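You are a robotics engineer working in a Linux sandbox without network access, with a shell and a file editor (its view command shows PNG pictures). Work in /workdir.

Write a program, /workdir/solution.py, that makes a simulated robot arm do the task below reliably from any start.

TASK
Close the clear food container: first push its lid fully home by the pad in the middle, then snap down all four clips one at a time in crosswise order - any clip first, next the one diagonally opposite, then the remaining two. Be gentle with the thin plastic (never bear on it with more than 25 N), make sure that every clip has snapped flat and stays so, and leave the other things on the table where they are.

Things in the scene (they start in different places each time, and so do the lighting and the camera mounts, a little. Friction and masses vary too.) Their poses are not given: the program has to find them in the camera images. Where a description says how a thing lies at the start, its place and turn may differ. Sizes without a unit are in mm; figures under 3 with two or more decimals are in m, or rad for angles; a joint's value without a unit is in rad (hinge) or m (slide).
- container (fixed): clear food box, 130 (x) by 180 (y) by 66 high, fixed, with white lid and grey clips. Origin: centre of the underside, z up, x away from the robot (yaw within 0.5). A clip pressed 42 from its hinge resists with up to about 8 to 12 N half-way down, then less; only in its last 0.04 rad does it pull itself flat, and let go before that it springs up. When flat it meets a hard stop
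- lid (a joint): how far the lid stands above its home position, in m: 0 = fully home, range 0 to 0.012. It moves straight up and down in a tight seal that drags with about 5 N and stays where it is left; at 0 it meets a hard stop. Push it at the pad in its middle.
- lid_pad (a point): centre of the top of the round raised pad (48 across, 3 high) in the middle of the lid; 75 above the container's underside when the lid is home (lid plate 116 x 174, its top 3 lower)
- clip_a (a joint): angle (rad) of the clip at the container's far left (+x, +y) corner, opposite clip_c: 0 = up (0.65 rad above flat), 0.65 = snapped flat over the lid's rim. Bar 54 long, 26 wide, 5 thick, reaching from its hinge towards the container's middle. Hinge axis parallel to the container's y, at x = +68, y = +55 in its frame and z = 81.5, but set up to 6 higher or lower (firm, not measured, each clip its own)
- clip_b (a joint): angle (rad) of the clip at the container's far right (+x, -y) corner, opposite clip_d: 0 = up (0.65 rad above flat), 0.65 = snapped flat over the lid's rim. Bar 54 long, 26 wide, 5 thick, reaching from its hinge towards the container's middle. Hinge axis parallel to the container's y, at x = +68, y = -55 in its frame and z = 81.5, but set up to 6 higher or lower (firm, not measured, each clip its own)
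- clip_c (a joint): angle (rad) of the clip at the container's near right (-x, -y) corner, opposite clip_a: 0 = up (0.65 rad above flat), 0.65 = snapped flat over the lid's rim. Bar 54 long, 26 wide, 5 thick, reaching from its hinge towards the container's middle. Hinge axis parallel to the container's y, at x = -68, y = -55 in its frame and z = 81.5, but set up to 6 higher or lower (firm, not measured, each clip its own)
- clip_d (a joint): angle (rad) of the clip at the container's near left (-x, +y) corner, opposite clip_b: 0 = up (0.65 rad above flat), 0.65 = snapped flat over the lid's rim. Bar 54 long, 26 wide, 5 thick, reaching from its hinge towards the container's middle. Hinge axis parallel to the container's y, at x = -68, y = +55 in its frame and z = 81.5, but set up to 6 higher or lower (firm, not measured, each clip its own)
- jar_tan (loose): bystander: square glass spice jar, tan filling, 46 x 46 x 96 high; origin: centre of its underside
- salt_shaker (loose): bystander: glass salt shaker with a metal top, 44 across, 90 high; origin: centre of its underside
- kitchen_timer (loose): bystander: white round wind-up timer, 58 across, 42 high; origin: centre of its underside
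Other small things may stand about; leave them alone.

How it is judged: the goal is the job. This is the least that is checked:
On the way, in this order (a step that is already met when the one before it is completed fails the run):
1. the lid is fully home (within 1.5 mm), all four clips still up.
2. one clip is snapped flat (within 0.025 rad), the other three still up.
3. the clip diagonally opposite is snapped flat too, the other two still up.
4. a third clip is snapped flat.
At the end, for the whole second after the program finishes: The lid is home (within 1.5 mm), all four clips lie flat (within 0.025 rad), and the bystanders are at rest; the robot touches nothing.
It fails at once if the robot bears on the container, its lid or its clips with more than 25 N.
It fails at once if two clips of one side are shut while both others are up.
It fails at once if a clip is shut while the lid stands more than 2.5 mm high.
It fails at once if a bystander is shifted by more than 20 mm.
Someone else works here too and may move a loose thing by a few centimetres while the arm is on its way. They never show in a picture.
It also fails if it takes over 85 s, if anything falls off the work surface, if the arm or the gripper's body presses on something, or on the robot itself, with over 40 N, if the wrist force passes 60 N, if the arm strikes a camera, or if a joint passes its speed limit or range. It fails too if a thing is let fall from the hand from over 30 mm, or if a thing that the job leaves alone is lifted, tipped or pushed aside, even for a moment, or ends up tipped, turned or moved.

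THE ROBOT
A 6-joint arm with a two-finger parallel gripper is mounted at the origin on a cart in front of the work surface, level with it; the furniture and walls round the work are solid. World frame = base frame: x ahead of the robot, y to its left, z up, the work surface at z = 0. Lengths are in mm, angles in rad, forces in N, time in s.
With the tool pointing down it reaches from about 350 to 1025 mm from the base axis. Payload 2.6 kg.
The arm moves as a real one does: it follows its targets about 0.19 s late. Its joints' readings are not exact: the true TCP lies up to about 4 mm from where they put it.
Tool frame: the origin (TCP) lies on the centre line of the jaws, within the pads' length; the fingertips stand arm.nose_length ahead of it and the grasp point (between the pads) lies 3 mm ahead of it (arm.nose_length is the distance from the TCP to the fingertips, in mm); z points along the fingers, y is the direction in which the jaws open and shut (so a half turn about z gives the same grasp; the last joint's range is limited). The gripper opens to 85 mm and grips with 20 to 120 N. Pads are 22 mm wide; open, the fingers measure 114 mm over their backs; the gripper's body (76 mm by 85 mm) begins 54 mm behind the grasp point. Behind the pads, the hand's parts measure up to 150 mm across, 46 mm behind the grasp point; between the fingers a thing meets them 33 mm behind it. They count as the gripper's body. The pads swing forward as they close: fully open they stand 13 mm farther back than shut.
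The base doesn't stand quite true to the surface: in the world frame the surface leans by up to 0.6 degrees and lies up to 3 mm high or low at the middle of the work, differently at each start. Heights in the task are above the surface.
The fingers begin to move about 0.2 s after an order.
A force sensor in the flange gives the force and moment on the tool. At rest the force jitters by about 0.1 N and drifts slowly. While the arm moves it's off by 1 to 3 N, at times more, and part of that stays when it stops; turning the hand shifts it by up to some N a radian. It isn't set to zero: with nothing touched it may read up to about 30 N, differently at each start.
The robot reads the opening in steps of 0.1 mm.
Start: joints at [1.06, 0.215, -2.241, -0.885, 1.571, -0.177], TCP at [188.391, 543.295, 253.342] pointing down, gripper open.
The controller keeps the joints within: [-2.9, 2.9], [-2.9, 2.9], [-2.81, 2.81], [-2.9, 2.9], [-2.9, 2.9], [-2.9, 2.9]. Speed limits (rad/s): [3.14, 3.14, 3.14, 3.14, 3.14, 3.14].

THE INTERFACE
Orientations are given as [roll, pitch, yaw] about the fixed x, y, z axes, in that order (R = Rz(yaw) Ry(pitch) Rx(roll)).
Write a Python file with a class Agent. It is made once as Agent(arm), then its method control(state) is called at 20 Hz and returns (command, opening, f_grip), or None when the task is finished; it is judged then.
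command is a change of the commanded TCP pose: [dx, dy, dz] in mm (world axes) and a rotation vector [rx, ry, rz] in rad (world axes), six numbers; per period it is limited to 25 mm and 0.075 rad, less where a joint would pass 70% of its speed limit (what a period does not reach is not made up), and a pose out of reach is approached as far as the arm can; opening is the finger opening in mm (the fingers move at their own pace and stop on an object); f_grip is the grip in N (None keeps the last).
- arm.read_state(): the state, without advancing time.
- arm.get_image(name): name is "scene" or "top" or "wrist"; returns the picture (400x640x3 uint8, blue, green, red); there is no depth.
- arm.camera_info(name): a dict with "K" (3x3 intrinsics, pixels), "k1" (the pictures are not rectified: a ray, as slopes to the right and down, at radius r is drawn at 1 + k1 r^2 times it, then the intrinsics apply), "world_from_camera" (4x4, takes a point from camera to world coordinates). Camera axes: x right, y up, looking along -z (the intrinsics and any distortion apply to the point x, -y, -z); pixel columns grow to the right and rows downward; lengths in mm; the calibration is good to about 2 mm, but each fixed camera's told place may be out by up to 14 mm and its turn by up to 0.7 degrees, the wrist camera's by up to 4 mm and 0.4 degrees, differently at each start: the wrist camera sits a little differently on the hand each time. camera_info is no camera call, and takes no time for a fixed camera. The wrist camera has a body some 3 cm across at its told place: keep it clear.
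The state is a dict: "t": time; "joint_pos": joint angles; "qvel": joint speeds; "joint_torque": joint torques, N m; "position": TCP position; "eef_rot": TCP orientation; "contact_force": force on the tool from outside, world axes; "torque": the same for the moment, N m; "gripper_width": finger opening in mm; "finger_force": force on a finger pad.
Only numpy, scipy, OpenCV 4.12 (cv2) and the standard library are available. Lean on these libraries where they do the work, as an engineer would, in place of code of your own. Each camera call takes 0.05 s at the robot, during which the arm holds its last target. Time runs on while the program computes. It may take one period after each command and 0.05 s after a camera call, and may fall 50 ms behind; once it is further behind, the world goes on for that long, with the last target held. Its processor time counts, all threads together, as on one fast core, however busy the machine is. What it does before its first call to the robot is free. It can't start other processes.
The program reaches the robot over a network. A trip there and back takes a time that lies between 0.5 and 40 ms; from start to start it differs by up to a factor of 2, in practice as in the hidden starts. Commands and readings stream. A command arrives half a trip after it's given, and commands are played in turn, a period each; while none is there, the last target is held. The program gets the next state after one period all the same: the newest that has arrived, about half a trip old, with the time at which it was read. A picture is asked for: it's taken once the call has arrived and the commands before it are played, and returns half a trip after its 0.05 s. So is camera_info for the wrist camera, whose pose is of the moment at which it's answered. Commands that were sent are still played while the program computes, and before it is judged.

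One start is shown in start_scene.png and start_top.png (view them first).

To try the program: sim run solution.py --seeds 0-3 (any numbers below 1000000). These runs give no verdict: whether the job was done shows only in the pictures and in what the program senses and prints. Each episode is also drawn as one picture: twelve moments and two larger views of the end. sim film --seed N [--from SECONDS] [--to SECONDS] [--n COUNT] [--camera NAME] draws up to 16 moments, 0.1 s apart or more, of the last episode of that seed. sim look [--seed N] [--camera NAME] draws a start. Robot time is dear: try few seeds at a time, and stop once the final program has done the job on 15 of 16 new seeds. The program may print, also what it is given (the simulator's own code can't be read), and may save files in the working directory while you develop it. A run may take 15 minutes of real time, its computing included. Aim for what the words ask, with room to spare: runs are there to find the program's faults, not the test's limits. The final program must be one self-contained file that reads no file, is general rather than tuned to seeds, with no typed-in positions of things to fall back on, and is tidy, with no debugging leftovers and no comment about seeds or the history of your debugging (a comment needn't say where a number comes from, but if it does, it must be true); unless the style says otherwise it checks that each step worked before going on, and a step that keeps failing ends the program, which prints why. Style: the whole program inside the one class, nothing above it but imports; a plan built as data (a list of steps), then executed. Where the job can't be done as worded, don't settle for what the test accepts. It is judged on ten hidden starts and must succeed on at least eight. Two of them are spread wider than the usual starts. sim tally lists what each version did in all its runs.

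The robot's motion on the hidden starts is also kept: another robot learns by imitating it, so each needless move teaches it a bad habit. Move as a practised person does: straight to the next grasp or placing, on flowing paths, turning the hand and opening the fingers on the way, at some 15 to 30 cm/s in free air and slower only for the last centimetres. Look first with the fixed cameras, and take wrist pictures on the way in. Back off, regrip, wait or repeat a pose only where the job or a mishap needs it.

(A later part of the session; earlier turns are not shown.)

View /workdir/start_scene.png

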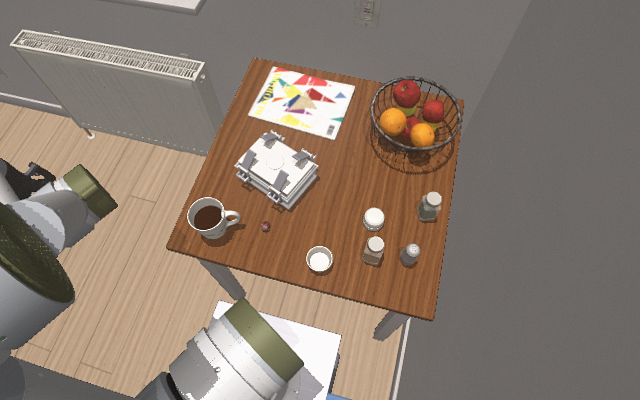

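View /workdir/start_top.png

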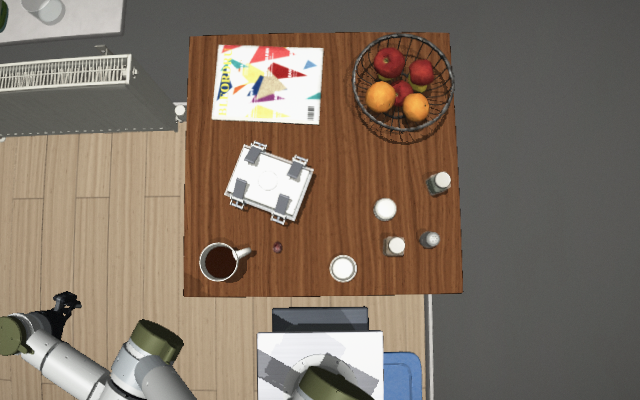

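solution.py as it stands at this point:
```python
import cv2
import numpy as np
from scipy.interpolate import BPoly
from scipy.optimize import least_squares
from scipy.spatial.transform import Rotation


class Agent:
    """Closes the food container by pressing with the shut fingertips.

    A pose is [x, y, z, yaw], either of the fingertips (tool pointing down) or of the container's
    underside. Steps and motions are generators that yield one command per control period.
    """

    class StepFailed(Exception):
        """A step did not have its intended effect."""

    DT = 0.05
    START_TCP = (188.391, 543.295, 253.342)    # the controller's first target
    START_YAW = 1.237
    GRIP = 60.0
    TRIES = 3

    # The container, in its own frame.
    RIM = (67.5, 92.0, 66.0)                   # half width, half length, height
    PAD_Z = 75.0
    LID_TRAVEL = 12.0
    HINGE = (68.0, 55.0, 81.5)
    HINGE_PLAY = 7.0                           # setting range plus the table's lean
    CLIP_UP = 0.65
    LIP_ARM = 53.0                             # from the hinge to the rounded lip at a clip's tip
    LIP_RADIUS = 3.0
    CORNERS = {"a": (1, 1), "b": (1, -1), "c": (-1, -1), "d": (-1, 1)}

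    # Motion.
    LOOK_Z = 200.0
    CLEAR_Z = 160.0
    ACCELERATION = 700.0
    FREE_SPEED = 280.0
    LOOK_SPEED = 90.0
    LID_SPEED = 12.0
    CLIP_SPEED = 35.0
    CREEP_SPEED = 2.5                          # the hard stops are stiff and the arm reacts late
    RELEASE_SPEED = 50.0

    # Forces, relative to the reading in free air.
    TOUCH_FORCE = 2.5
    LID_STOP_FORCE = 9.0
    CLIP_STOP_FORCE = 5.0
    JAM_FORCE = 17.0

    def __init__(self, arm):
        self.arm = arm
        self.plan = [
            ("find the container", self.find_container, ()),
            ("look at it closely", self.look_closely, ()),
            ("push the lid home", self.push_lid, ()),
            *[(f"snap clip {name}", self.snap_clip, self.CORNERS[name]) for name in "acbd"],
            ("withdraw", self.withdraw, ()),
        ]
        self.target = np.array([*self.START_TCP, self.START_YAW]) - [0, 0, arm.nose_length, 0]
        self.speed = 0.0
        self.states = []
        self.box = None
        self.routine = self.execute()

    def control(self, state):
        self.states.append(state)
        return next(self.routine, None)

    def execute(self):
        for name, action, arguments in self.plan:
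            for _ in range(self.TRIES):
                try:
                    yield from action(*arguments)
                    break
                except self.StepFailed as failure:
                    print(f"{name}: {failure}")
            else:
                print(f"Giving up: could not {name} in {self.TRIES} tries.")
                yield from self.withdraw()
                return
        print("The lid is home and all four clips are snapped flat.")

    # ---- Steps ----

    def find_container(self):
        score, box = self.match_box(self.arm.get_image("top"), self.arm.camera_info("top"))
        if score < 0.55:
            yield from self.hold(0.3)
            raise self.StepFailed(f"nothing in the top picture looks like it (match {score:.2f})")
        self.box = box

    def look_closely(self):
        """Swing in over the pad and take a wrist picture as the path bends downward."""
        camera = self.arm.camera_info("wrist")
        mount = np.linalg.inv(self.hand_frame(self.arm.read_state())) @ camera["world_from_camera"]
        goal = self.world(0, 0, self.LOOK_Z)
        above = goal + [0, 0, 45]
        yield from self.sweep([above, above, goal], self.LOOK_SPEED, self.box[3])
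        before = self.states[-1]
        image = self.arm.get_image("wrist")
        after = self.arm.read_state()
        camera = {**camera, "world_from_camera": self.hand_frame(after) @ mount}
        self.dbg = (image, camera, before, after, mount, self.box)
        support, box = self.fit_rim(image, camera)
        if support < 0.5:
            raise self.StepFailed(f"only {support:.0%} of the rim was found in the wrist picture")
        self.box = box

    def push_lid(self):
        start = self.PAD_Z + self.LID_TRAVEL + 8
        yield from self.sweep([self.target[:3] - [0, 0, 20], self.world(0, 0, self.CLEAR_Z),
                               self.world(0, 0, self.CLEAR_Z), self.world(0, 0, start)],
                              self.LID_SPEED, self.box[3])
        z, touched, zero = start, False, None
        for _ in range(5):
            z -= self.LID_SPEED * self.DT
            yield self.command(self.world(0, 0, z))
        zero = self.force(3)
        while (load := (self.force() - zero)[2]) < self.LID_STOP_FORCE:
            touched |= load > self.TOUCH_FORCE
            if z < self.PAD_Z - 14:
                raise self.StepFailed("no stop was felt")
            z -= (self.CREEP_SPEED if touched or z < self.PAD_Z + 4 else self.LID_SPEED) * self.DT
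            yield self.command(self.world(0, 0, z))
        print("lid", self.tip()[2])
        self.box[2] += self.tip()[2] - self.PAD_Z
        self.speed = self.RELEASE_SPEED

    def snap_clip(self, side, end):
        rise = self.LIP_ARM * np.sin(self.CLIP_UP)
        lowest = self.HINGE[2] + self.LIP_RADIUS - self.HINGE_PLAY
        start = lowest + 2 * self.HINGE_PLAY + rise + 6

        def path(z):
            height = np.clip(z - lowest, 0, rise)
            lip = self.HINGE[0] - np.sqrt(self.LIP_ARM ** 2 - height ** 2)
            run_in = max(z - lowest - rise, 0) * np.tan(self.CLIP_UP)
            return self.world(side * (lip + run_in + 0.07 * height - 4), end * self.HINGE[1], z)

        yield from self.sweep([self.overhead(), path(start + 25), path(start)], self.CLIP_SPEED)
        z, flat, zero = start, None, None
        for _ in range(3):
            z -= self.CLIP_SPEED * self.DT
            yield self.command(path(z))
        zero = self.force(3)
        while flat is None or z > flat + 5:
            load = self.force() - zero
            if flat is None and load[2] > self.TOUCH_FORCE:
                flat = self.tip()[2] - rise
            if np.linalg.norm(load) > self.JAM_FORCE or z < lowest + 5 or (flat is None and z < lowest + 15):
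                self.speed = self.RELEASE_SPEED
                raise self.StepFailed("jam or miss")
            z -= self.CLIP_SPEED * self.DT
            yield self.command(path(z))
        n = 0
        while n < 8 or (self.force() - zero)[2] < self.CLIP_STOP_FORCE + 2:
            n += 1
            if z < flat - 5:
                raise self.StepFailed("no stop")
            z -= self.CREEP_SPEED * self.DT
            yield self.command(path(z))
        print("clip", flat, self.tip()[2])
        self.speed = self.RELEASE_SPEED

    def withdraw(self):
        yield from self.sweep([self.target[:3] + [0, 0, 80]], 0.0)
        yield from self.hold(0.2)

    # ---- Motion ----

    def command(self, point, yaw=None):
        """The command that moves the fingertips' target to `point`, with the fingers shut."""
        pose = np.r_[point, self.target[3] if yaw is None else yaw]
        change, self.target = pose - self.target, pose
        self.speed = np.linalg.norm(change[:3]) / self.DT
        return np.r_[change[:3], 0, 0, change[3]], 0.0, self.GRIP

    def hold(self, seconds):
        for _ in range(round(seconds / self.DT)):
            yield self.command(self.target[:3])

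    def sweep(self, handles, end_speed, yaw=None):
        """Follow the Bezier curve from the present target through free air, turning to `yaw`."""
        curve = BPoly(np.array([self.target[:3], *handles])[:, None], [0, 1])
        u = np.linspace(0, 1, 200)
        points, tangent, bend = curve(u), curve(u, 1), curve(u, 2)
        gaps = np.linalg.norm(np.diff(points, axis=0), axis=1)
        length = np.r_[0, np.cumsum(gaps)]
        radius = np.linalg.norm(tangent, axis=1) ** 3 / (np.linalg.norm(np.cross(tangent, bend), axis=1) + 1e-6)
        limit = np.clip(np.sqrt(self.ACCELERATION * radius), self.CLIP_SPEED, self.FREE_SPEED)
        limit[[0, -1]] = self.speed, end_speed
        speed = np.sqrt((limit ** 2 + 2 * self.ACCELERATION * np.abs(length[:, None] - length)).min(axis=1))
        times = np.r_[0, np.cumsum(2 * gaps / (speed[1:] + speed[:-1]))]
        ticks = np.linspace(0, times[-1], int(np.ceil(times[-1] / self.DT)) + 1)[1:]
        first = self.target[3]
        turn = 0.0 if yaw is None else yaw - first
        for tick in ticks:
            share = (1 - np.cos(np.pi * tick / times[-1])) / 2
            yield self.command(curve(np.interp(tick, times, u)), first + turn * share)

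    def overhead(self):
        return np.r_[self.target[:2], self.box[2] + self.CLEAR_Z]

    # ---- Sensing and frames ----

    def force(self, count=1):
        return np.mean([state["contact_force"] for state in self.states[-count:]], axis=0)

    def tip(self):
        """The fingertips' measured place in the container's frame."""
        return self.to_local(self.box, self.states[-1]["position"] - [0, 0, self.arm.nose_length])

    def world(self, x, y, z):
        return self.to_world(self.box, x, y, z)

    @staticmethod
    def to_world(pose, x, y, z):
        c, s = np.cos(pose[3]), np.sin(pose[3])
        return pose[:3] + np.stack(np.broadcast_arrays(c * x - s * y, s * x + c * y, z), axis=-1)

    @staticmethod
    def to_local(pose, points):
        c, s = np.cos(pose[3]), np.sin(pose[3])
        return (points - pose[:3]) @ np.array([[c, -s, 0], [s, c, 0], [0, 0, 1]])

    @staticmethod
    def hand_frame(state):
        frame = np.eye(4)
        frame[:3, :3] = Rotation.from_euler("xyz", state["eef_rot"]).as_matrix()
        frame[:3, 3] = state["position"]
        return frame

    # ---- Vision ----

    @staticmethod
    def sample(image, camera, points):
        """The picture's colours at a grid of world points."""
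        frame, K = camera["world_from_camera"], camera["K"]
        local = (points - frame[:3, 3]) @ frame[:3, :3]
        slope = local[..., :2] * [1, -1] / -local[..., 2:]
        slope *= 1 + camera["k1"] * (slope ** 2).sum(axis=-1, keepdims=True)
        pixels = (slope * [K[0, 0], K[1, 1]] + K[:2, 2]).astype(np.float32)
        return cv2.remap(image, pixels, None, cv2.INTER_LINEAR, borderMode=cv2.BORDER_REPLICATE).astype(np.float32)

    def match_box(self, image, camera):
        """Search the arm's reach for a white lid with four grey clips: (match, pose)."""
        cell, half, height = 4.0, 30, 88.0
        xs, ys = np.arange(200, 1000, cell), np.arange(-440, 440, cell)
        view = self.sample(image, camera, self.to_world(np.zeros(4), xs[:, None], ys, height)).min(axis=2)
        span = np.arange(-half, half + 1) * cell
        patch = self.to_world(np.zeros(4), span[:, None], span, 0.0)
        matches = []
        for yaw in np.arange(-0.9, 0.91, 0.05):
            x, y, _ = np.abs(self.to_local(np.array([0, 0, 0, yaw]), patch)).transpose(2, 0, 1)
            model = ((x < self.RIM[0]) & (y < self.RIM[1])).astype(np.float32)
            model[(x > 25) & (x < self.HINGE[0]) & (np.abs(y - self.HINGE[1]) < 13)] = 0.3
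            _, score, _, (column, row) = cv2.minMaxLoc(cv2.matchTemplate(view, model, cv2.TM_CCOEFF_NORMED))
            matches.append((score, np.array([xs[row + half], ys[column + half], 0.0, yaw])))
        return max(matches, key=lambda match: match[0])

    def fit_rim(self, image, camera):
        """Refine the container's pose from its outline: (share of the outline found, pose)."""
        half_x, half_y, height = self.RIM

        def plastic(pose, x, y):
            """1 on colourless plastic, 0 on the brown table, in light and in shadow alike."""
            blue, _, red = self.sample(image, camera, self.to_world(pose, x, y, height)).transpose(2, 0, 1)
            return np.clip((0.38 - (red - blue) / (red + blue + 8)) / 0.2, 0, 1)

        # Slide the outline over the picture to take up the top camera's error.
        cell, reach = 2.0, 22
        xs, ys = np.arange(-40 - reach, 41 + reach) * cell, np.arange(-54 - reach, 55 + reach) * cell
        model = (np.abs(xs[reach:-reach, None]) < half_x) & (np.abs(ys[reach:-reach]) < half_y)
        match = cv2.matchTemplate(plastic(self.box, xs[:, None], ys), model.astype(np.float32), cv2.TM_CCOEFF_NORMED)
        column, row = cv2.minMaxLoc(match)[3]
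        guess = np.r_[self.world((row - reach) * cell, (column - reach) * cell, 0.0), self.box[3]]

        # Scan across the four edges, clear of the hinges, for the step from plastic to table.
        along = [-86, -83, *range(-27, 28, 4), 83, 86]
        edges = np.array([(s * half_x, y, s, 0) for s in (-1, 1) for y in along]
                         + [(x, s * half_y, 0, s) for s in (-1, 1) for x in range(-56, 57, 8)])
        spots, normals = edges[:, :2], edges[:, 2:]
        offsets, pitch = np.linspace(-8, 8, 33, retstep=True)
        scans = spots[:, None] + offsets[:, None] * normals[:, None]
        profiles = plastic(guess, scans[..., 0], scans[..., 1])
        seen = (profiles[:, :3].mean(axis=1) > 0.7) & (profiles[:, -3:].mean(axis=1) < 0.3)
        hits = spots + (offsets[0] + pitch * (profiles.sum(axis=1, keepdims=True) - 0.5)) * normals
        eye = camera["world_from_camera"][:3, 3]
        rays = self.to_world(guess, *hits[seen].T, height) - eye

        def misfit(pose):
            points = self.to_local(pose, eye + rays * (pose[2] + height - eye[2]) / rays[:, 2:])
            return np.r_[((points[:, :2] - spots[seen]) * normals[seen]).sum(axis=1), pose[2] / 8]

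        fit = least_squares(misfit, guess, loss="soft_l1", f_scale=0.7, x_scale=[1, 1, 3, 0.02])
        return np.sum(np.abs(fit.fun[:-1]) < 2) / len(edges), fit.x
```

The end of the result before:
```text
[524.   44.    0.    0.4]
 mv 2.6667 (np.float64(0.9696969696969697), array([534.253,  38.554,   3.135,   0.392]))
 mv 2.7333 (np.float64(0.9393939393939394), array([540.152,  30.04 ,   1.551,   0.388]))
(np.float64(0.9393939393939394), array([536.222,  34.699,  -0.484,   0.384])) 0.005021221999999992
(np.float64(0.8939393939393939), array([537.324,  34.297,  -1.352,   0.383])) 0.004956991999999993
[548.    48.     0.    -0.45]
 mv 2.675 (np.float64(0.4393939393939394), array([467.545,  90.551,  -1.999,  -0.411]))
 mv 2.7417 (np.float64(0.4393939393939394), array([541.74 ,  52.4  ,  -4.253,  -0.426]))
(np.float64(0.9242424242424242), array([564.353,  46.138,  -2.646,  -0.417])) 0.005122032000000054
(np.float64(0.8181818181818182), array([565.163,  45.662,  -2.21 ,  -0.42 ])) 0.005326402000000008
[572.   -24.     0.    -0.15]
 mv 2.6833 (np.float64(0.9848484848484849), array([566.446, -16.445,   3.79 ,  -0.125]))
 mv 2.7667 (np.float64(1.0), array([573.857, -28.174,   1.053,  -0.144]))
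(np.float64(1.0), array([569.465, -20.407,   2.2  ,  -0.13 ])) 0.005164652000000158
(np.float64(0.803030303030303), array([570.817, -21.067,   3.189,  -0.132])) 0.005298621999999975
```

```bash
cd /workdir; python3 - <<'E'
s=open('solution.py').read()
s=s.replace('''        camera = {**camera, "world_from_camera": self.hand_frame(after) @ mount}
''','''        share = np.clip(1 - self.DT / (after["t"] - before["t"]), 0, 1)    # taken as the call began
        hand = (1 - share) * self.hand_frame(before) + share * self.hand_frame(after)
        camera = {**camera, "world_from_camera": hand @ mount}
''')
s=s.replace('''cv2.remap(image, pixels, None, cv2.INTER_LINEAR, borderMode=cv2.BORDER_REPLICATE).astype(np.float32)''','''cv2.remap(image.astype(np.float32), pixels, None, cv2.INTER_LINEAR, borderValue=(np.nan,) * 3)''')
s=s.replace('''colours at a grid of world points."""''','''colours at a grid of world points, NaN where they lie outside it."""''')
s=s.replace('''        view = self.sample(image, camera, self.to_world(np.zeros(4), xs[:, None], ys, height)).min(axis=2)
''','''        plane = self.to_world(np.zeros(4), xs[:, None], ys, height)
        view = np.nan_to_num(self.sample(image, camera, plane).min(axis=2))
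''')
s=s.replace('''return np.clip((0.38 - (red - blue) / (red + blue + 8)) / 0.2, 0, 1)''','''return np.nan_to_num(np.clip((0.38 - (red - blue) / (red + blue + 8)) / 0.2, 0, 1), nan=0.5)''')
open('solution.py','w').write(s)
E
cat > tail.py <<'E'


_Base = Agent
class Agent(_Base):
    def control(s, st):
        import pickle
        r = _Base.control(s, st)
        s.__dict__.setdefault('log', []).append((st, s.target.copy()))
        if r is None:
            name = 'd/r_%d_%d.pkl' % (s.box[0], s.box[1]); print(name, s.box.round(2))
            pickle.dump(dict(log=s.log, b=s.box, dbg=getattr(s, 'dbg', None), end=s.arm.get_image('wrist')), open(name, 'wb'))
        return r
E
cat > plot.py <<'E'
import pickle,sys,numpy as np,cv2
from solution import Agent
D=pickle.load(open(sys.argv[1],'rb'));b=D['b'];log=D['log']
t=np.array([s['t'] for s,_ in log]);P=Agent.to_local(b,np.array([s['position'] for s,_ in log])-[0,0,22]);T=Agent.to_local(b,np.array([q[:3] for _,q in log]))
F=np.array([s['contact_force'] for s,_ in log]);F=Agent.to_local(np.r_[0,0,0,b[3]],F-np.median(F[P[:,2]>128][-150:],0))
if len(sys.argv)>2:
    np.set_printoptions(precision=1,suppress=True)
    for i in np.where((t>float(sys.argv[2]))&(t<float(sys.argv[3])))[0]:print('%.2f'%t[i],T[i],P[i],F[i])
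    sys.exit()
W=1800;im=np.full((1000,W,3),255,'u1');X=t/t[-1]*(W-40)+30
def pl(y,y0,sc,c):cv2.polylines(im,[np.c_[X,y0-y*sc].astype('i4')],False,c,1,cv2.LINE_AA)
for v in range(-10,26,5):cv2.line(im,(30,400-v*15),(W,400-v*15),(220,)*3);cv2.putText(im,str(v),(0,404-v*15),0,.4,0)
for v in range(0,int(t[-1])+1):x=int(v/t[-1]*(W-40)+30);cv2.line(im,(x,0),(x,1000),(230,)*3);cv2.putText(im,str(v),(x,570),0,.4,0)
for k,c in enumerate([(0,0,255),(0,160,0),(255,0,0)]):pl(F[:,k],400,15,c);pl(P[:,k],900,2,c)
pl(np.linalg.norm(F,axis=1),400,15,(0,0,0))
cv2.imwrite('m.png',im)
E
cat solution.py tail.py > dev.py; sim run dev.py --seeds 1; python3 plot.py $(ls -t d/r_*|head -1)
```

View /workdir/m.png

```text
seed 1: ran (21.71 s)
  peaks (forces smoothed over 0.04 s; joint_speed as a share of its limit): {'wrist_N': 11.64, 'joint_speed': 0.23}
  printed:
    lid 73.26037932580671
    clip 80.36498892707377 82.55406100443871
    clip 79.71132673424725 82.42212762326311
    clip 84.16288539927498 87.11613277222207
    clip 81.24375175309103 84.40636527288503
    The lid is home and all four clips are snapped flat.
    d/r_536_34.pkl [ 5.3699e+02  3.4750e+01 -1.8200e+00  3.8000e-01]
seed 1 drawn, picture: /workdir/pics/film_9_1.png
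1 run
```

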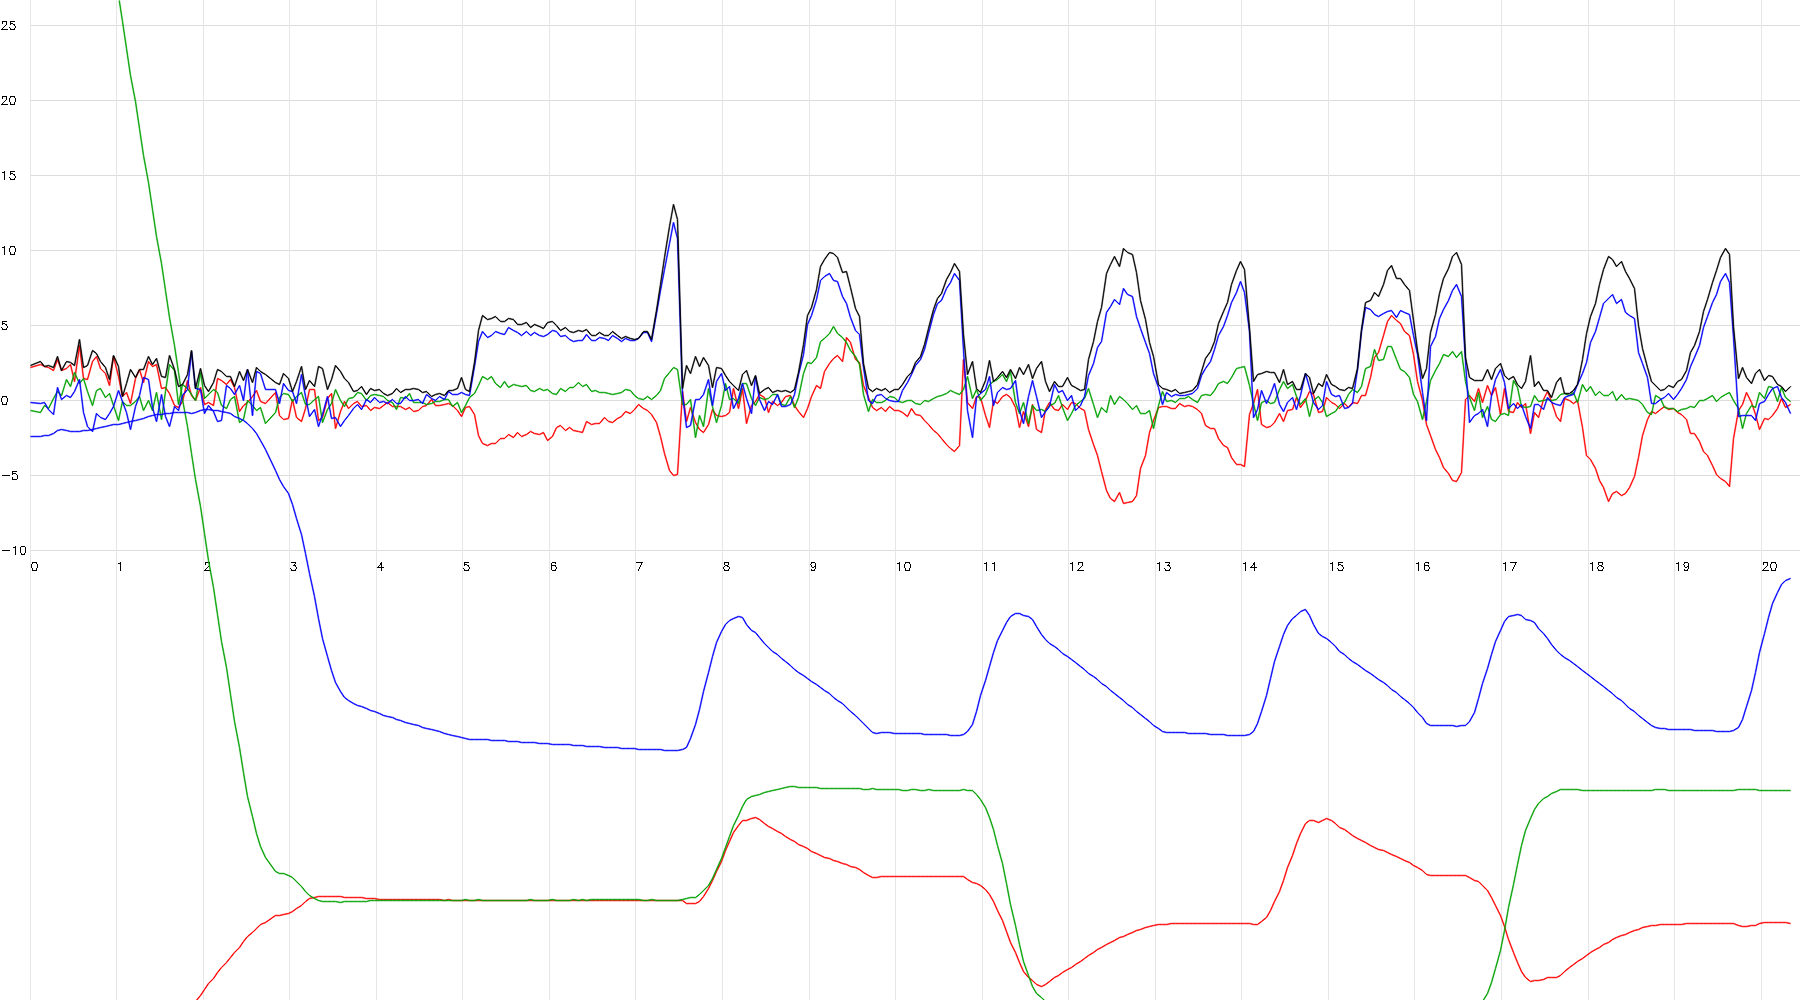

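View /workdir/pics/film_9_1.png

```bash
cd /workdir; python3 plot.py d/r_536_34.pkl 2.3 4; echo; python3 plot.py d/r_536_34.pkl 11.4 17
```

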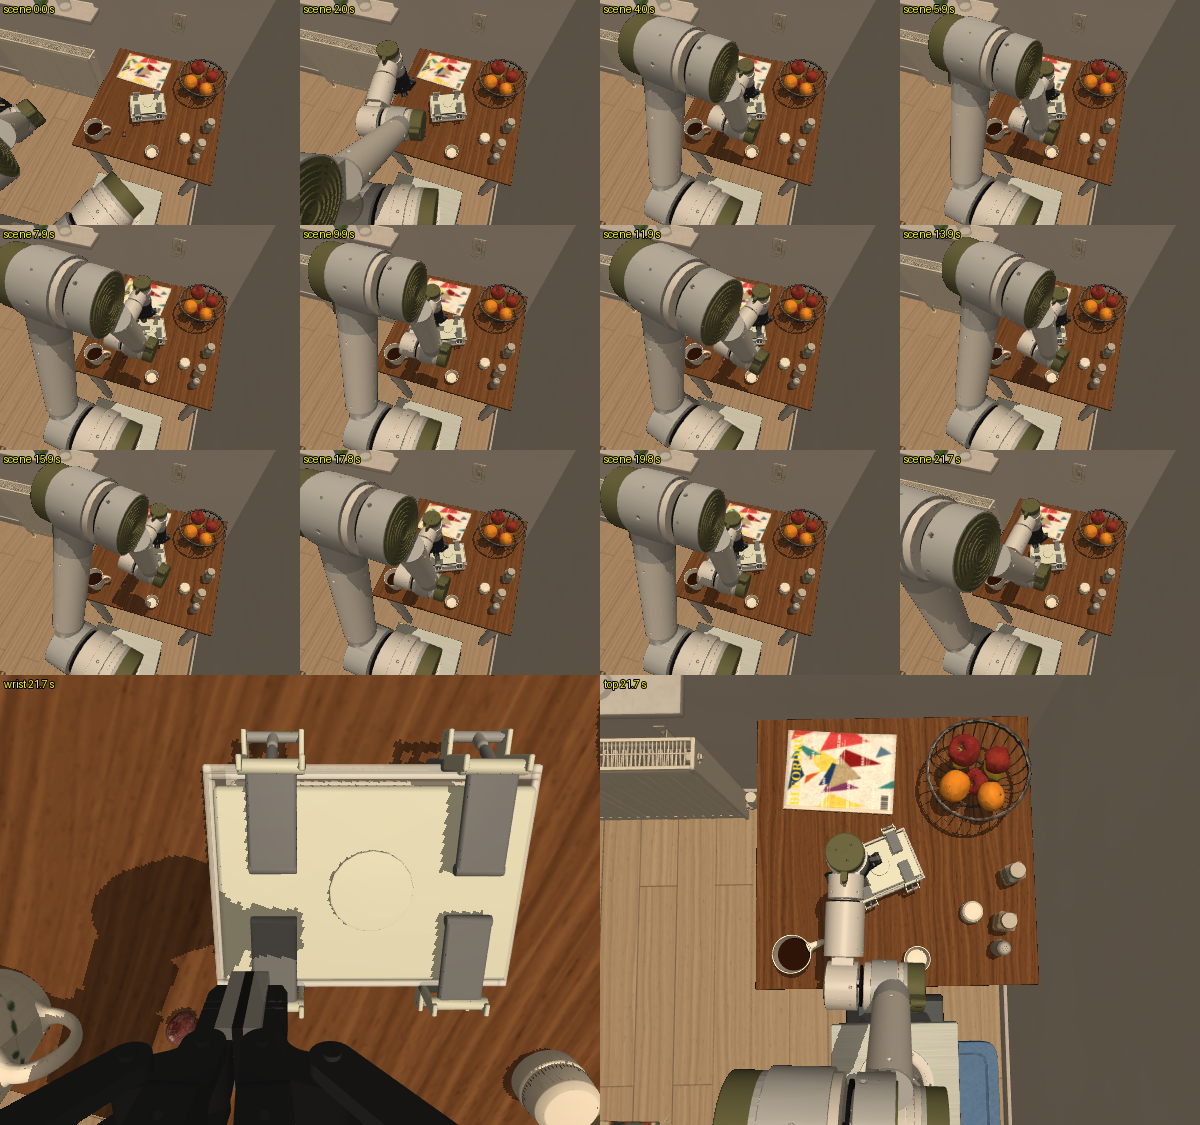

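```text
2.32 [-14.   39.3 234. ] [-28.7 102.7 243. ] [1.4 0.  0.8]
2.37 [-12.2  30.3 231.4] [-26.2  89.4 242. ] [0.8 0.2 0.4]
2.42 [-10.7  23.4 228.1] [-23.5  76.3 240.8] [-0.8 -1.5  1. ]
2.47 [ -9.7  18.7 224.3] [-20.8  63.5 239.7] [-0.4 -1.3  0. ]
2.52 [ -9.1  15.7 219.8] [-18.2  51.9 238.1] [-0.2 -0.1  2. ]
2.57 [ -8.7  14.  213.9] [-16.2  41.7 235.9] [ 0.2 -0.4 -1.1]
2.62 [ -8.6  13.5 207.1] [-14.3  33.2 233.2] [ 0.7 -0.7  1.9]
2.67 [ -8.6  13.4 201.8] [-12.5  26.5 229.7] [-0.1 -0.5  1.8]
2.72 [ -8.3  13.1 196.1] [-11.3  21.5 225.2] [-0.2 -1.6  0.7]
2.83 [ -7.5  11.8 189.1] [ -7.8  14.3 214.8] [ 0.5 -0.8  0.7]
2.88 [ -6.    9.3 180.8] [ -7.7  13.3 210.4] [-1.   0.2 -0.2]
2.93 [ -3.9   6.1 171.3] [ -7.3  13.1 207. ] [-1.3  0.4  1.1]
2.98 [ -2.    3.1 160.8] [ -6.5  12.3 203.1] [-1.2  0.4  0.6]
3.03 [ -0.8   1.3 149.8] [ -5.6  11.2 197.6] [ 0.  -0.1  0.6]
3.08 [ -0.3   0.5 137.9] [ -4.2   9.3 190.8] [-1.2  0.3 -0.2]
3.13 [ -0.1   0.2 127.5] [ -2.5   6.9 182.7] [-1.4  0.5  1.7]
3.18 [ -0.    0.  118.6] [ -0.8   4.3 173.4] [-0.6 -0.3  0.3]
3.23 [ -0.    0.  111.2] [  0.6   2.2 163.1] [ 0.7 -0.3 -1.1]
3.28 [ -0.    0.  105.3] [  1.5   0.7 151.9] [ 0.7  0.  -0.6]
3.33 [ -0.    0.  100.9] [  1.7  -0.2 140.9] [-1.4  0.2 -1.7]
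3.38 [-0.   0.  98.1] [  1.7  -0.6 130.8] [-1.2 -1.5 -0.9]
3.43 [ 0.   0.  96.7] [  1.7  -0.8 122. ] [ 0.1 -0.7  0.2]
3.48 [ 0.   0.  96.1] [  1.7  -1.  114.5] [ 0.4 -0.2 -1.3]
3.53 [ 0.   0.  95.5] [  1.6  -1.  108.7] [-1.9  0.7 -1.1]
3.58 [ 0.   0.  94.9] [  1.5  -1.  104.3] [-0.8 -0.  -1.7]
3.63 [ 0.   0.  94.3] [  1.5  -0.9 101.4] [-0.1 -0.5 -1.3]
3.68 [ 0.   0.  93.7] [ 1.4 -0.8 99.6] [-0.6  0.1 -1. ]
3.73 [ 0.   0.  93.1] [ 1.3 -0.8 98.3] [-0.2  0.1 -0.5]
3.78 [ 0.   0.  92.5] [ 1.2 -0.7 97.4] [-0.1  0.5 -0.3]
3.83 [ 0.   0.  91.9] [ 1.  -0.6 96.6] [-0.4  0.4 -0.6]
3.88 [ 0.   0.  91.3] [ 0.9 -0.5 95.7] [-0.4 -0.   0. ]
3.93 [ 0.   0.  90.7] [ 0.7 -0.5 94.9] [-0.7  0.3 -0.2]
3.98 [ 0.   0.  90.1] [ 0.6 -0.4 94. ] [-0.5  0.4  0.1]

11.43 [-42.  -53.4 134.7] [-31.2 -22.2 143.2] [-1.8 -0.9 -0.7]
11.48 [-40.6 -54.8 131.6] [-35.8 -30.5 142. ] [-0.8 -0.2 -1.5]
11.53 [-39.3 -55.  129.6] [-38.8 -37.6 141.5] [-1.8 -1.6  0.2]
11.58 [-37.9 -55.  127.8] [-40.3 -43.5 140.2] [-0.3 -0.4  1.3]
11.63 [-36.6 -55.  126.1] [-42.3 -47.  136.5] [-2.  -0.7  0.2]
11.68 [-35.3 -55.  124.3] [-43.2 -48.9 132.6] [-2.2 -0.6 -1.2]
11.73 [-33.9 -55.  122.6] [-42.3 -50.6 130. ] [-0.6 -0.7 -0.8]
11.78 [-32.6 -55.  120.8] [-40.6 -52.  128.4] [-0.2 -0.3 -0.4]
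11.83 [-31.3 -55.  119.1] [-38.9 -53.1 126.8] [-0.6 -0.2  1.1]
11.88 [-29.9 -55.  117.3] [-37.5 -54.3 125.2] [-0.7  0.3  0.5]
11.93 [-28.6 -55.  115.6] [-36.2 -55.1 123.5] [-0.3 -0.5  0.6]
11.98 [-27.3 -55.  113.8] [-34.9 -55.8 121.9] [-0.7 -1.3 -0. ]
12.03 [-26.  -55.  112.1] [-33.5 -56.  120.2] [-0.2 -0.9  0.3]
12.08 [-24.6 -55.  110.3] [-32.  -56.1 118.6] [-0.2 -0.4 -0.7]
12.13 [-23.2 -55.  108.6] [-30.6 -56.  116.9] [-0.5 -0.1 -0.3]
12.18 [-21.9 -55.  106.8] [-29.1 -55.9 115.2] [-0.7  0.1  0.2]
12.23 [-20.7 -55.  105.1] [-27.7 -55.8 113.5] [-2.   0.7  1.6]
12.28 [-19.5 -55.  103.3] [-26.3 -55.8 111.8] [-3.  -0.3  2.4]
12.33 [-18.5 -55.  101.6] [-25.  -55.8 110.1] [-3.7 -1.1  3.5]
12.38 [-17.5 -55.   99.8] [-23.7 -55.8 108.4] [-4.7 -0.5  3.9]
12.43 [-16.6 -55.   98.1] [-22.4 -55.8 106.7] [-6.  -0.8  5.8]
12.48 [-15.8 -55.   96.3] [-21.2 -55.8 105. ] [-6.6  0.3  6.2]
12.53 [-15.  -55.   94.6] [-20.  -55.7 103.2] [-6.8 -0.3  6.7]
12.58 [-14.3 -55.   92.8] [-19.  -55.8 101.5] [-6.2  0.2  6.4]
12.63 [-13.7 -55.   91.1] [-18.  -55.7  99.7] [-6.9  0.   7.4]
12.68 [-13.2 -55.   89.3] [-17.1 -55.7  97.9] [-6.9 -0.2  7. ]
12.73 [-12.7 -55.   87.6] [-16.2 -55.7  96.2] [-6.8 -0.6  6.9]
12.78 [-12.2 -55.   85.8] [-15.5 -55.7  94.4] [-6.4 -0.3  5.6]
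12.83 [-11.9 -55.   84.1] [-14.7 -55.6  92.6] [-4.6 -0.9  4.7]
12.88 [-11.8 -55.   83.9] [-14.  -55.6  90.8] [-3.7 -0.9  3.8]
12.93 [-11.8 -55.   83.8] [-13.3 -55.5  89. ] [-2.1 -0.7  3.1]
12.98 [-11.8 -55.   83.7] [-12.8 -55.4  87.2] [-1.3 -1.9  1.8]
13.03 [-11.8 -55.   83.6] [-12.4 -55.1  85.5] [-0.5 -0.4  0.8]
13.08 [-11.8 -55.   83.4] [-12.4 -54.8  84.3] [-0.4  0.6 -0.3]
13.13 [-11.7 -55.   83.3] [-12.2 -54.8  83.9] [-0.4 -0.1  0.5]
13.18 [-11.7 -55.   83.2] [-12.  -54.9  83.7] [-0.5 -0.   0.2]
13.23 [-11.7 -55.   83.1] [-11.8 -54.9  83.7] [-0.6 -0.2  0.3]
13.28 [-11.7 -55.   82.9] [-11.8 -55.   83.6] [-0.3  0.1  0.3]
13.33 [-11.6 -55.   82.8] [-11.7 -55.1  83.6] [-0.4  0.1  0.3]
13.38 [-11.6 -55.   82.7] [-11.7 -55.   83.5] [-0.4  0.2  0.3]
13.43 [-11.6 -55.   82.6] [-11.7 -55.1  83.3] [-0.4  0.1  0.5]
13.48 [-11.6 -55.   82.4] [-11.7 -55.1  83.2] [-0.7 -0.1  0.8]
13.53 [-11.6 -55.   82.3] [-11.7 -55.1  83.1] [-0.9  0.3  1.7]
13.58 [-11.5 -55.   82.2] [-11.6 -55.1  83. ] [-1.7  0.4  2.1]
13.63 [-11.5 -55.   82.1] [-11.6 -55.1  82.9] [-1.9  0.3  2.6]
13.68 [-11.5 -55.   81.9] [-11.6 -55.2  82.8] [-1.9  0.7  3.4]
13.73 [-11.5 -55.   81.8] [-11.6 -55.2  82.7] [-2.6  1.1  4.3]
13.78 [-11.5 -55.   81.7] [-11.6 -55.2  82.6] [-3.   1.2  4.9]
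13.83 [-11.4 -55.   81.6] [-11.6 -55.3  82.5] [-3.1  1.1  5.6]
13.88 [-11.4 -55.   84.8] [-11.5 -55.3  82.4] [-3.8  1.5  6.5]
13.93 [-11.2 -55.   89.5] [-11.6 -55.3  82.3] [-4.3  2.1  7.1]
13.98 [-10.6 -55.   95.8] [-11.5 -55.3  82.3] [-4.3  2.1  7.9]
14.03 [ -9.3 -55.  103.6] [-11.5 -55.3  82.3] [-4.4  2.3  7.1]
14.08 [ -6.8 -55.  112.8] [-11.6 -55.2  82.5] [-1.   1.   4.6]
14.13 [ -2.9 -55.  122.1] [-12.  -54.9  84.2] [-0.2 -0.2 -1.2]
14.18 [  2.1 -55.  130. ] [-12.2 -54.4  88. ] [ 0.7 -1.4 -0.6]
14.23 [  7.9 -55.  136.4] [-11.  -54.4  94.5] [-1.6 -0.2  0.6]
14.28 [ 14.4 -55.  141.2] [ -8.7 -54.6 102.3] [-1.9 -0.  -0.2]
14.33 [ 21.3 -55.  144.4] [ -5.4 -54.8 110.7] [-1.8 -0.2  0.3]
14.38 [ 27.9 -55.  145.9] [ -1.  -55.1 119.1] [-1.5 -0.2  1.1]
14.43 [ 33.8 -55.  145.8] [  4.2 -55.2 126.6] [-0.9  0.7 -0.3]
14.48 [ 38.3 -55.  144.3] [ 10.  -55.4 132.7] [-1.4  1.2 -0.8]
14.53 [ 41.1 -55.  141.9] [ 16.2 -55.4 137.5] [-0.7  0.7 -0.2]
14.58 [ 42.4 -55.  138.9] [ 22.5 -55.4 140.6] [-0.6  1.1  0.2]
14.63 [ 42.2 -55.  135.2] [ 28.1 -55.4 142.4] [ 0.1  0.3 -0.6]
14.68 [ 40.6 -55.  131.6] [ 33.3 -55.6 144.5] [-0.5 -0.3  0.3]
14.73 [ 39.3 -55.  129.6] [ 38.1 -55.8 145.1] [-0.   0.1  1.8]
14.78 [ 37.9 -55.  127.8] [ 40.  -55.7 142.4] [ 0.5 -1.1  0.9]
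14.83 [ 36.6 -55.  126.1] [ 39.6 -54.8 137.5] [ 0.4 -0.  -0.2]
14.88 [ 35.3 -55.  124.3] [ 38.8 -54.2 133.1] [-0.8  0.3 -0.7]
14.93 [ 33.9 -55.  122.6] [ 39.8 -55.1 131.5] [-0.8 -0.2 -0.4]
14.98 [ 32.6 -55.  120.8] [ 40.5 -55.5 130.9] [ 0.2 -1.1  1.3]
15.03 [ 31.3 -55.  119.1] [ 39.7 -54.8 129. ] [-0.2 -0.9  0.4]
15.08 [ 29.9 -55.  117.3] [ 38.  -53.9 126.5] [-0.3 -0.8  0.2]
15.13 [ 28.6 -55.  115.6] [ 36.5 -53.4 124.5] [-0.6 -0.3  0.3]
15.18 [ 27.3 -55.  113.8] [ 35.1 -53.4 122.7] [-0.2 -0.2 -0.6]
15.23 [ 26.  -55.  112.1] [ 33.6 -53.7 120.9] [-0.5  0.4 -0.5]
15.28 [ 24.6 -55.  110.3] [ 32.1 -53.9 119.1] [-0.2  0.7 -0.2]
15.33 [ 23.2 -55.  108.6] [ 30.9 -54.  117.6] [-0.3  0.5  2. ]
15.38 [ 21.9 -55.  106.8] [ 29.8 -54.2 116.2] [0.3 0.9 4.6]
15.43 [ 20.7 -55.  105.1] [ 28.7 -54.3 114.7] [0.3 2.1 6.2]
15.48 [ 19.5 -55.  103.3] [ 27.5 -54.3 113.1] [1.5 2.2 6.1]
15.53 [ 18.5 -55.  101.6] [ 26.4 -54.3 111.5] [2.8 3.3 5.7]
15.58 [ 17.5 -55.   99.8] [ 25.5 -54.3 110.1] [3.2 2.6 5.6]
15.63 [ 16.6 -55.   98.1] [ 24.6 -54.4 108.6] [4.3 2.7 5.8]
15.68 [ 15.8 -55.   96.3] [ 23.6 -54.5 107. ] [5.2 3.5 5.9]
15.73 [ 15.  -55.   94.6] [ 22.6 -54.5 105.4] [5.6 3.6 6. ]
15.78 [ 14.3 -55.   92.8] [ 21.6 -54.6 103.7] [5.3 2.7 5.5]
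15.83 [ 13.7 -55.   91.1] [ 20.6 -54.7 102. ] [5.1 2.  6. ]
15.88 [ 13.2 -55.   89.3] [ 19.6 -54.8 100.1] [4.6 1.9 5.9]
15.93 [ 12.7 -55.   87.6] [ 18.6 -54.9  98.2] [4.3 1.5 5.7]
15.98 [ 12.6 -55.   87.4] [ 17.4 -55.   96.1] [3.  0.4 4.3]
16.03 [ 12.6 -55.   87.3] [ 16.2 -54.9  93.8] [ 1.2 -0.1  3. ]
16.08 [ 12.6 -55.   87.2] [ 14.6 -54.8  91.2] [-0.1 -1.3  0.5]
16.13 [ 12.5 -55.   87.1] [ 12.9 -54.3  88.5] [-1.6 -0.1 -1.3]
16.18 [ 12.5 -55.   86.9] [ 12.5 -54.3  87.4] [-2.4  1.3  3.6]
16.23 [ 12.5 -55.   86.8] [ 12.5 -54.3  87.4] [-3.3  1.9  4.2]
16.28 [ 12.4 -55.   86.7] [ 12.5 -54.4  87.2] [-3.8  2.4  5.5]
16.33 [ 12.4 -55.   86.6] [ 12.5 -54.5  87.2] [-4.5  3.   6. ]
16.38 [ 12.4 -54.9  89.9] [ 12.5 -54.5  87.1] [-4.9  2.9  6.6]
16.43 [ 12.1 -54.5  95. ] [ 12.5 -54.5  87.1] [-5.4  3.2  7.3]
16.48 [ 11.3 -53.3 101.6] [ 12.5 -54.5  87. ] [-5.5  2.9  7.7]
16.53 [  9.7 -50.7 109.5] [ 12.5 -54.5  87. ] [-4.8  3.3  6.9]
16.58 [  7.1 -46.6 117.3] [ 12.4 -54.3  87.4] [0.  1.3 2.5]
16.63 [  3.7 -41.1 124.5] [ 11.3 -54.1  89.3] [ 0.3  0.2 -1.5]
16.68 [ -0.6 -34.1 130.9] [ 10.  -53.3  93.7] [-0.1 -0.7 -1.1]
16.73 [ -5.8 -25.4 136.5] [  9.  -52.4 100.8] [ 0.8  0.5 -0.9]
16.78 [-12.  -15.  141.1] [  7.3 -50.8 108.4] [-0.1 -1.2 -0.6]
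16.83 [-18.7  -3.4 144.3] [  4.8 -46.8 115.8] [ 1.  -0.4 -1.7]
16.88 [-25.3   8.7 146.1] [  1.5 -41.2 122.9] [ 0.3 -1.3  0.3]
16.93 [-31.2  20.  146.3] [ -2.8 -34.2 129.3] [ 0.8 -1.4  1.4]
16.98 [-35.9  30.  145.4] [ -7.7 -25.4 134.8] [-1.  -0.9  2. ]
```

```bash
cd /workdir; python3 - <<'E'
s=open('solution.py').read()
a=s.index('    def push_lid');b=s.index('    # ---- Motion ----')
s=s[:a]+'''    def push_lid(self):
        """Slide the lid down its seal until the force clearly exceeds the seal's drag."""
        def path(z):
            return self.world(0, 0, z)

        start = self.PAD_Z + self.LID_TRAVEL + 7
        yield from self.sweep([self.target[:3] - [0, 0, 20], path(self.CLEAR_Z), path(start + 30), path(start)],
                              self.LID_SPEED, self.box[3])
        z, zero = yield from self.run_in(path, start, self.LID_SPEED)
        touched = False
        while (load := self.force() - zero)[2] < self.LID_STOP_FORCE:
            if np.linalg.norm(load) > self.JAM_FORCE or z < self.PAD_Z - self.HEIGHT_DOUBT:
                yield from self.abandon("the lid's stop was not found")
            touched = touched or load[2] > self.TOUCH_FORCE
            z -= (self.LID_CREEP if touched or z < self.PAD_Z + 4 else self.LID_SPEED) * self.DT
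            yield self.command(path(z))
        error = self.tip_z() - self.PAD_Z
        if error > self.HEIGHT_DOUBT:
            yield from self.abandon(f"the lid stuck {error:.0f} mm above home")
        self.box[2] += error                   # the lid at home is the height reference for the clips
        self.speed = self.RELEASE_SPEED

    def snap_clip(self, side, end):
        """Swing one clip over its resistance, feel it let go, press it on its stop and lift off."""
        rise = self.LIP_ARM * np.sin(self.CLIP_UP)
        lowest, highest = self.HINGE[2] + self.LIP_RADIUS + np.array([-1, 1]) * self.HINGE_PLAY

        def path(z):
            """The lip's arc for the lowest hinge, run slightly ahead so that friction helps to close."""
            height = np.clip(z - lowest, 0, rise)
            lip = self.HINGE[0] - np.sqrt(self.LIP_ARM ** 2 - height ** 2)
            tangent = max(z - lowest - rise, 0) * np.tan(self.CLIP_UP)
            lead = 4.0 - 0.07 * height
            return self.world(side * (lip + tangent - lead), end * self.HINGE[1], z)

        start = highest + rise + 5
        overhead = np.r_[self.target[:2], self.box[2] + self.CLEAR_Z]
        yield from self.sweep([overhead, path(start + 22), path(start)], self.CLIP_SPEED)
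        z, zero = yield from self.run_in(path, start, self.CLIP_SPEED)

        # The height of first touch tells where this clip lies flat; until then assume the highest.
        flat, free_z, engaged, let_go = highest, start, False, False
        while True:
            load, tip = self.force() - zero, self.tip_z()
            strength = np.linalg.norm(load)
            if let_go and load[2] > self.CLIP_STOP_FORCE:
                break
            if strength > self.JAM_FORCE:
                yield from self.abandon(f"the clip jammed at {strength:.0f} N")
            if tip < lowest - 3:
                yield from self.abandon("the fingertips missed the clip")
            if not engaged and tip > lowest + rise - 10:
                if strength < self.TOUCH_FORCE:
                    free_z = tip
                elif strength > self.ENGAGED_FORCE:
                    flat, engaged = np.clip(free_z - rise + 2, lowest, highest), True
            let_go = let_go or (tip < flat + 8 and load[2] < self.TOUCH_FORCE)
            z -= np.clip(7 * (z - flat - 1.5), self.CLIP_CREEP, self.CLIP_SPEED) * self.DT
            yield self.command(path(z))
        print("clip", np.round([free_z, flat, tip], 1))

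        # A clip that has not snapped follows the fingertips up and pushes on them.
        pushes = []
        while self.tip_z() < tip + 10:
            yield self.command(self.target[:3] + [0, 0, self.RELEASE_SPEED * self.DT])
            if self.tip_z() > tip + 4:
                pushes.append((self.force() - zero)[2])
        print("   push", np.round(pushes, 1))
        if np.mean(pushes) > self.TOUCH_FORCE:
            raise self.StepFailed("the clip sprang back up")

    def withdraw(self):
        if self.box is not None:
            top = max(self.target[2] + 10, self.box[2] + self.CLEAR_Z)
            yield from self.sweep([np.r_[self.target[:2], top]], 0.0)
            yield from self.hold(0.2)

'''+s[b:]
s=s.replace('''    def overhead(self):
        return np.r_[self.target[:2], self.box[2] + self.CLEAR_Z]
''','''    def run_in(self, path, start, speed):
        """Go down `path` until the hand has passed `start`: (target height, force reading in free air)."""
        z = start
        while self.tip_z() > start and z > start - 12:
            z -= speed * self.DT
            yield self.command(path(z))
        return z, self.force(4)

    def abandon(self, reason):
        """Lift straight off the container and fail the step."""
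        self.speed = self.RELEASE_SPEED
        yield from self.withdraw()
        raise self.StepFailed(reason)
''')
s=s.replace('''    def tip(self):
        """The fingertips' measured place in the container's frame."""
        return self.to_local(self.box, self.states[-1]["position"] - [0, 0, self.arm.nose_length])
''','''    def tip_z(self):
        """The fingertips' measured height above the container's underside."""
        return self.states[-1]["position"][2] - self.arm.nose_length - self.box[2]
''')
s=s.replace('''    LID_SPEED = 12.0
    CLIP_SPEED = 35.0
    CREEP_SPEED = 2.5                          # the hard stops are stiff and the arm reacts late
    RELEASE_SPEED = 50.0
''','''    LID_SPEED = 12.0
    CLIP_SPEED = 35.0
    LID_CREEP = 3.0                            # the hard stops are stiff and the arm reacts late
    CLIP_CREEP = 4.0
    RELEASE_SPEED = 70.0
''')
s=s.replace('''    TOUCH_FORCE = 2.5
''','''    TOUCH_FORCE = 2.5
    ENGAGED_FORCE = 4.5
''').replace("CLIP_STOP_FORCE = 5.0","CLIP_STOP_FORCE = 6.0").replace("JAM_FORCE = 17.0","JAM_FORCE = 16.0")
s=s.replace('''    LID_TRAVEL = 12.0
''','''    LID_TRAVEL = 12.0
    HEIGHT_DOUBT = 10.0                        # allowance on the container's height as seen
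''')
open('solution.py','w').write(s)
E
cat > kin.py <<'E'
import pickle,glob,numpy as np
S=[s for f in glob.glob('d/r_*')+glob.glob('d/q_*')+glob.glob('d/p_*') for s,_ in pickle.load(open(f,'rb'))['log']]
q=np.array([s['joint_pos'] for s in S]);p=np.array([s['position'] for s in S])
r=p[:,0]*np.cos(q[:,0])+p[:,1]*np.sin(q[:,0]);t=-p[:,0]*np.sin(q[:,0])+p[:,1]*np.cos(q[:,0])
print('lat',t.mean(),t.std(),q.min(0),q.max(0))
for sg in (1,-1):
  A=np.c_[np.ones(len(q)),np.sin(q[:,1]),np.cos(q[:,1]),np.sin(q[:,1]+sg*q[:,2]),np.cos(q[:,1]+sg*q[:,2])]
  for y in r,p[:,2]:c=np.linalg.lstsq(A,y,rcond=None)[0];print(sg,c.round(0),(A@c-y).std())
E
python3 kin.py
cat solution.py tail.py > dev.py; sim run dev.py --seeds 0,2,4; python3 plot.py $(ls -t d/r_*|head -1)
```

View /workdir/m.png

```text
lat 101.86101950455863 0.6529175495656219 [-0.25214034 -0.04781645 -2.57360874 -1.51899967  1.56807609 -2.07515203] [ 1.05963111  0.63093212 -2.24089869 -0.88025255  1.58206185  0.44179721]
1 [ 247. -118.  450.  -66.  345.] 1.589636829444518
1 [ 110. -498.  -42. -324.    9.] 2.1650812026436097
-1 [248. 436. -21. 378.  -9.] 0.6552886418248517
-1 [124.  -9. 421.   5. 365.] 0.7145786684833461
seed 0: ran (23.55 s)
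  peaks (forces smoothed over 0.04 s; joint_speed as a share of its limit): {'wrist_N': 13.68, 'joint_speed': 0.23}
  printed:
    clip [120.2  90.1  88.8]
       push [-0.7 -0.1  0.8]
    clip [117.6  87.6  86. ]
       push [-1.4 -0.2]
    clip [115.2  85.2  84.5]
       push [-0.9 -0.7]
    clip [116.   85.9  84.4]
       push [-1.2 -0.7]
    The lid is home and all four clips are snapped flat.
    d/r_569_-21.pkl [ 5.700e+02 -2.122e+01  1.350e+00 -1.300e-01]
seed 2: ran (23.42 s)
  peaks (forces smoothed over 0.04 s; joint_speed as a share of its limit): {'wrist_N': 14.11, 'joint_speed': 0.29}
  printed:
    clip [118.1  88.   86.7]
       push [0.6 0.8]
    clip [108.9  78.8  78. ]
       push [-1.8 -0.3]
    clip [111.   81.   79.4]
       push [-0.5 -0. ]
    clip [112.4  82.3  81.2]
       push [-0.6 -0.2]
    The lid is home and all four clips are snapped flat.
    d/r_519_32.pkl [ 5.1953e+02  3.2990e+01 -1.3300e+00 -8.0000e-02]
seed 4: ran (23.37 s)
  peaks (forces smoothed over 0.04 s; joint_speed as a share of its limit): {'wrist_N': 15.18, 'joint_speed': 0.23}
  printed:
    clip [112.9  82.8  81.9]
       push [0.3 0.7]
    clip [112.2  82.2  80.1]
       push [-1.4 -1.1]
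    clip [120.   90.   87.6]
       push [-0.2  0.5]
    clip [119.6  89.5  87.8]
       push [ 0.1 -0.9]
    The lid is home and all four clips are snapped flat.
    d/r_564_45.pkl [ 5.6451e+02  4.5820e+01  1.1000e+00 -4.2000e-01]
seed 0 drawn, picture: /workdir/pics/film_12_0.png
seed 2 drawn, picture: /workdir/pics/film_12_2.png
seed 4 drawn, picture: /workdir/pics/film_12_4.png
3 run
```

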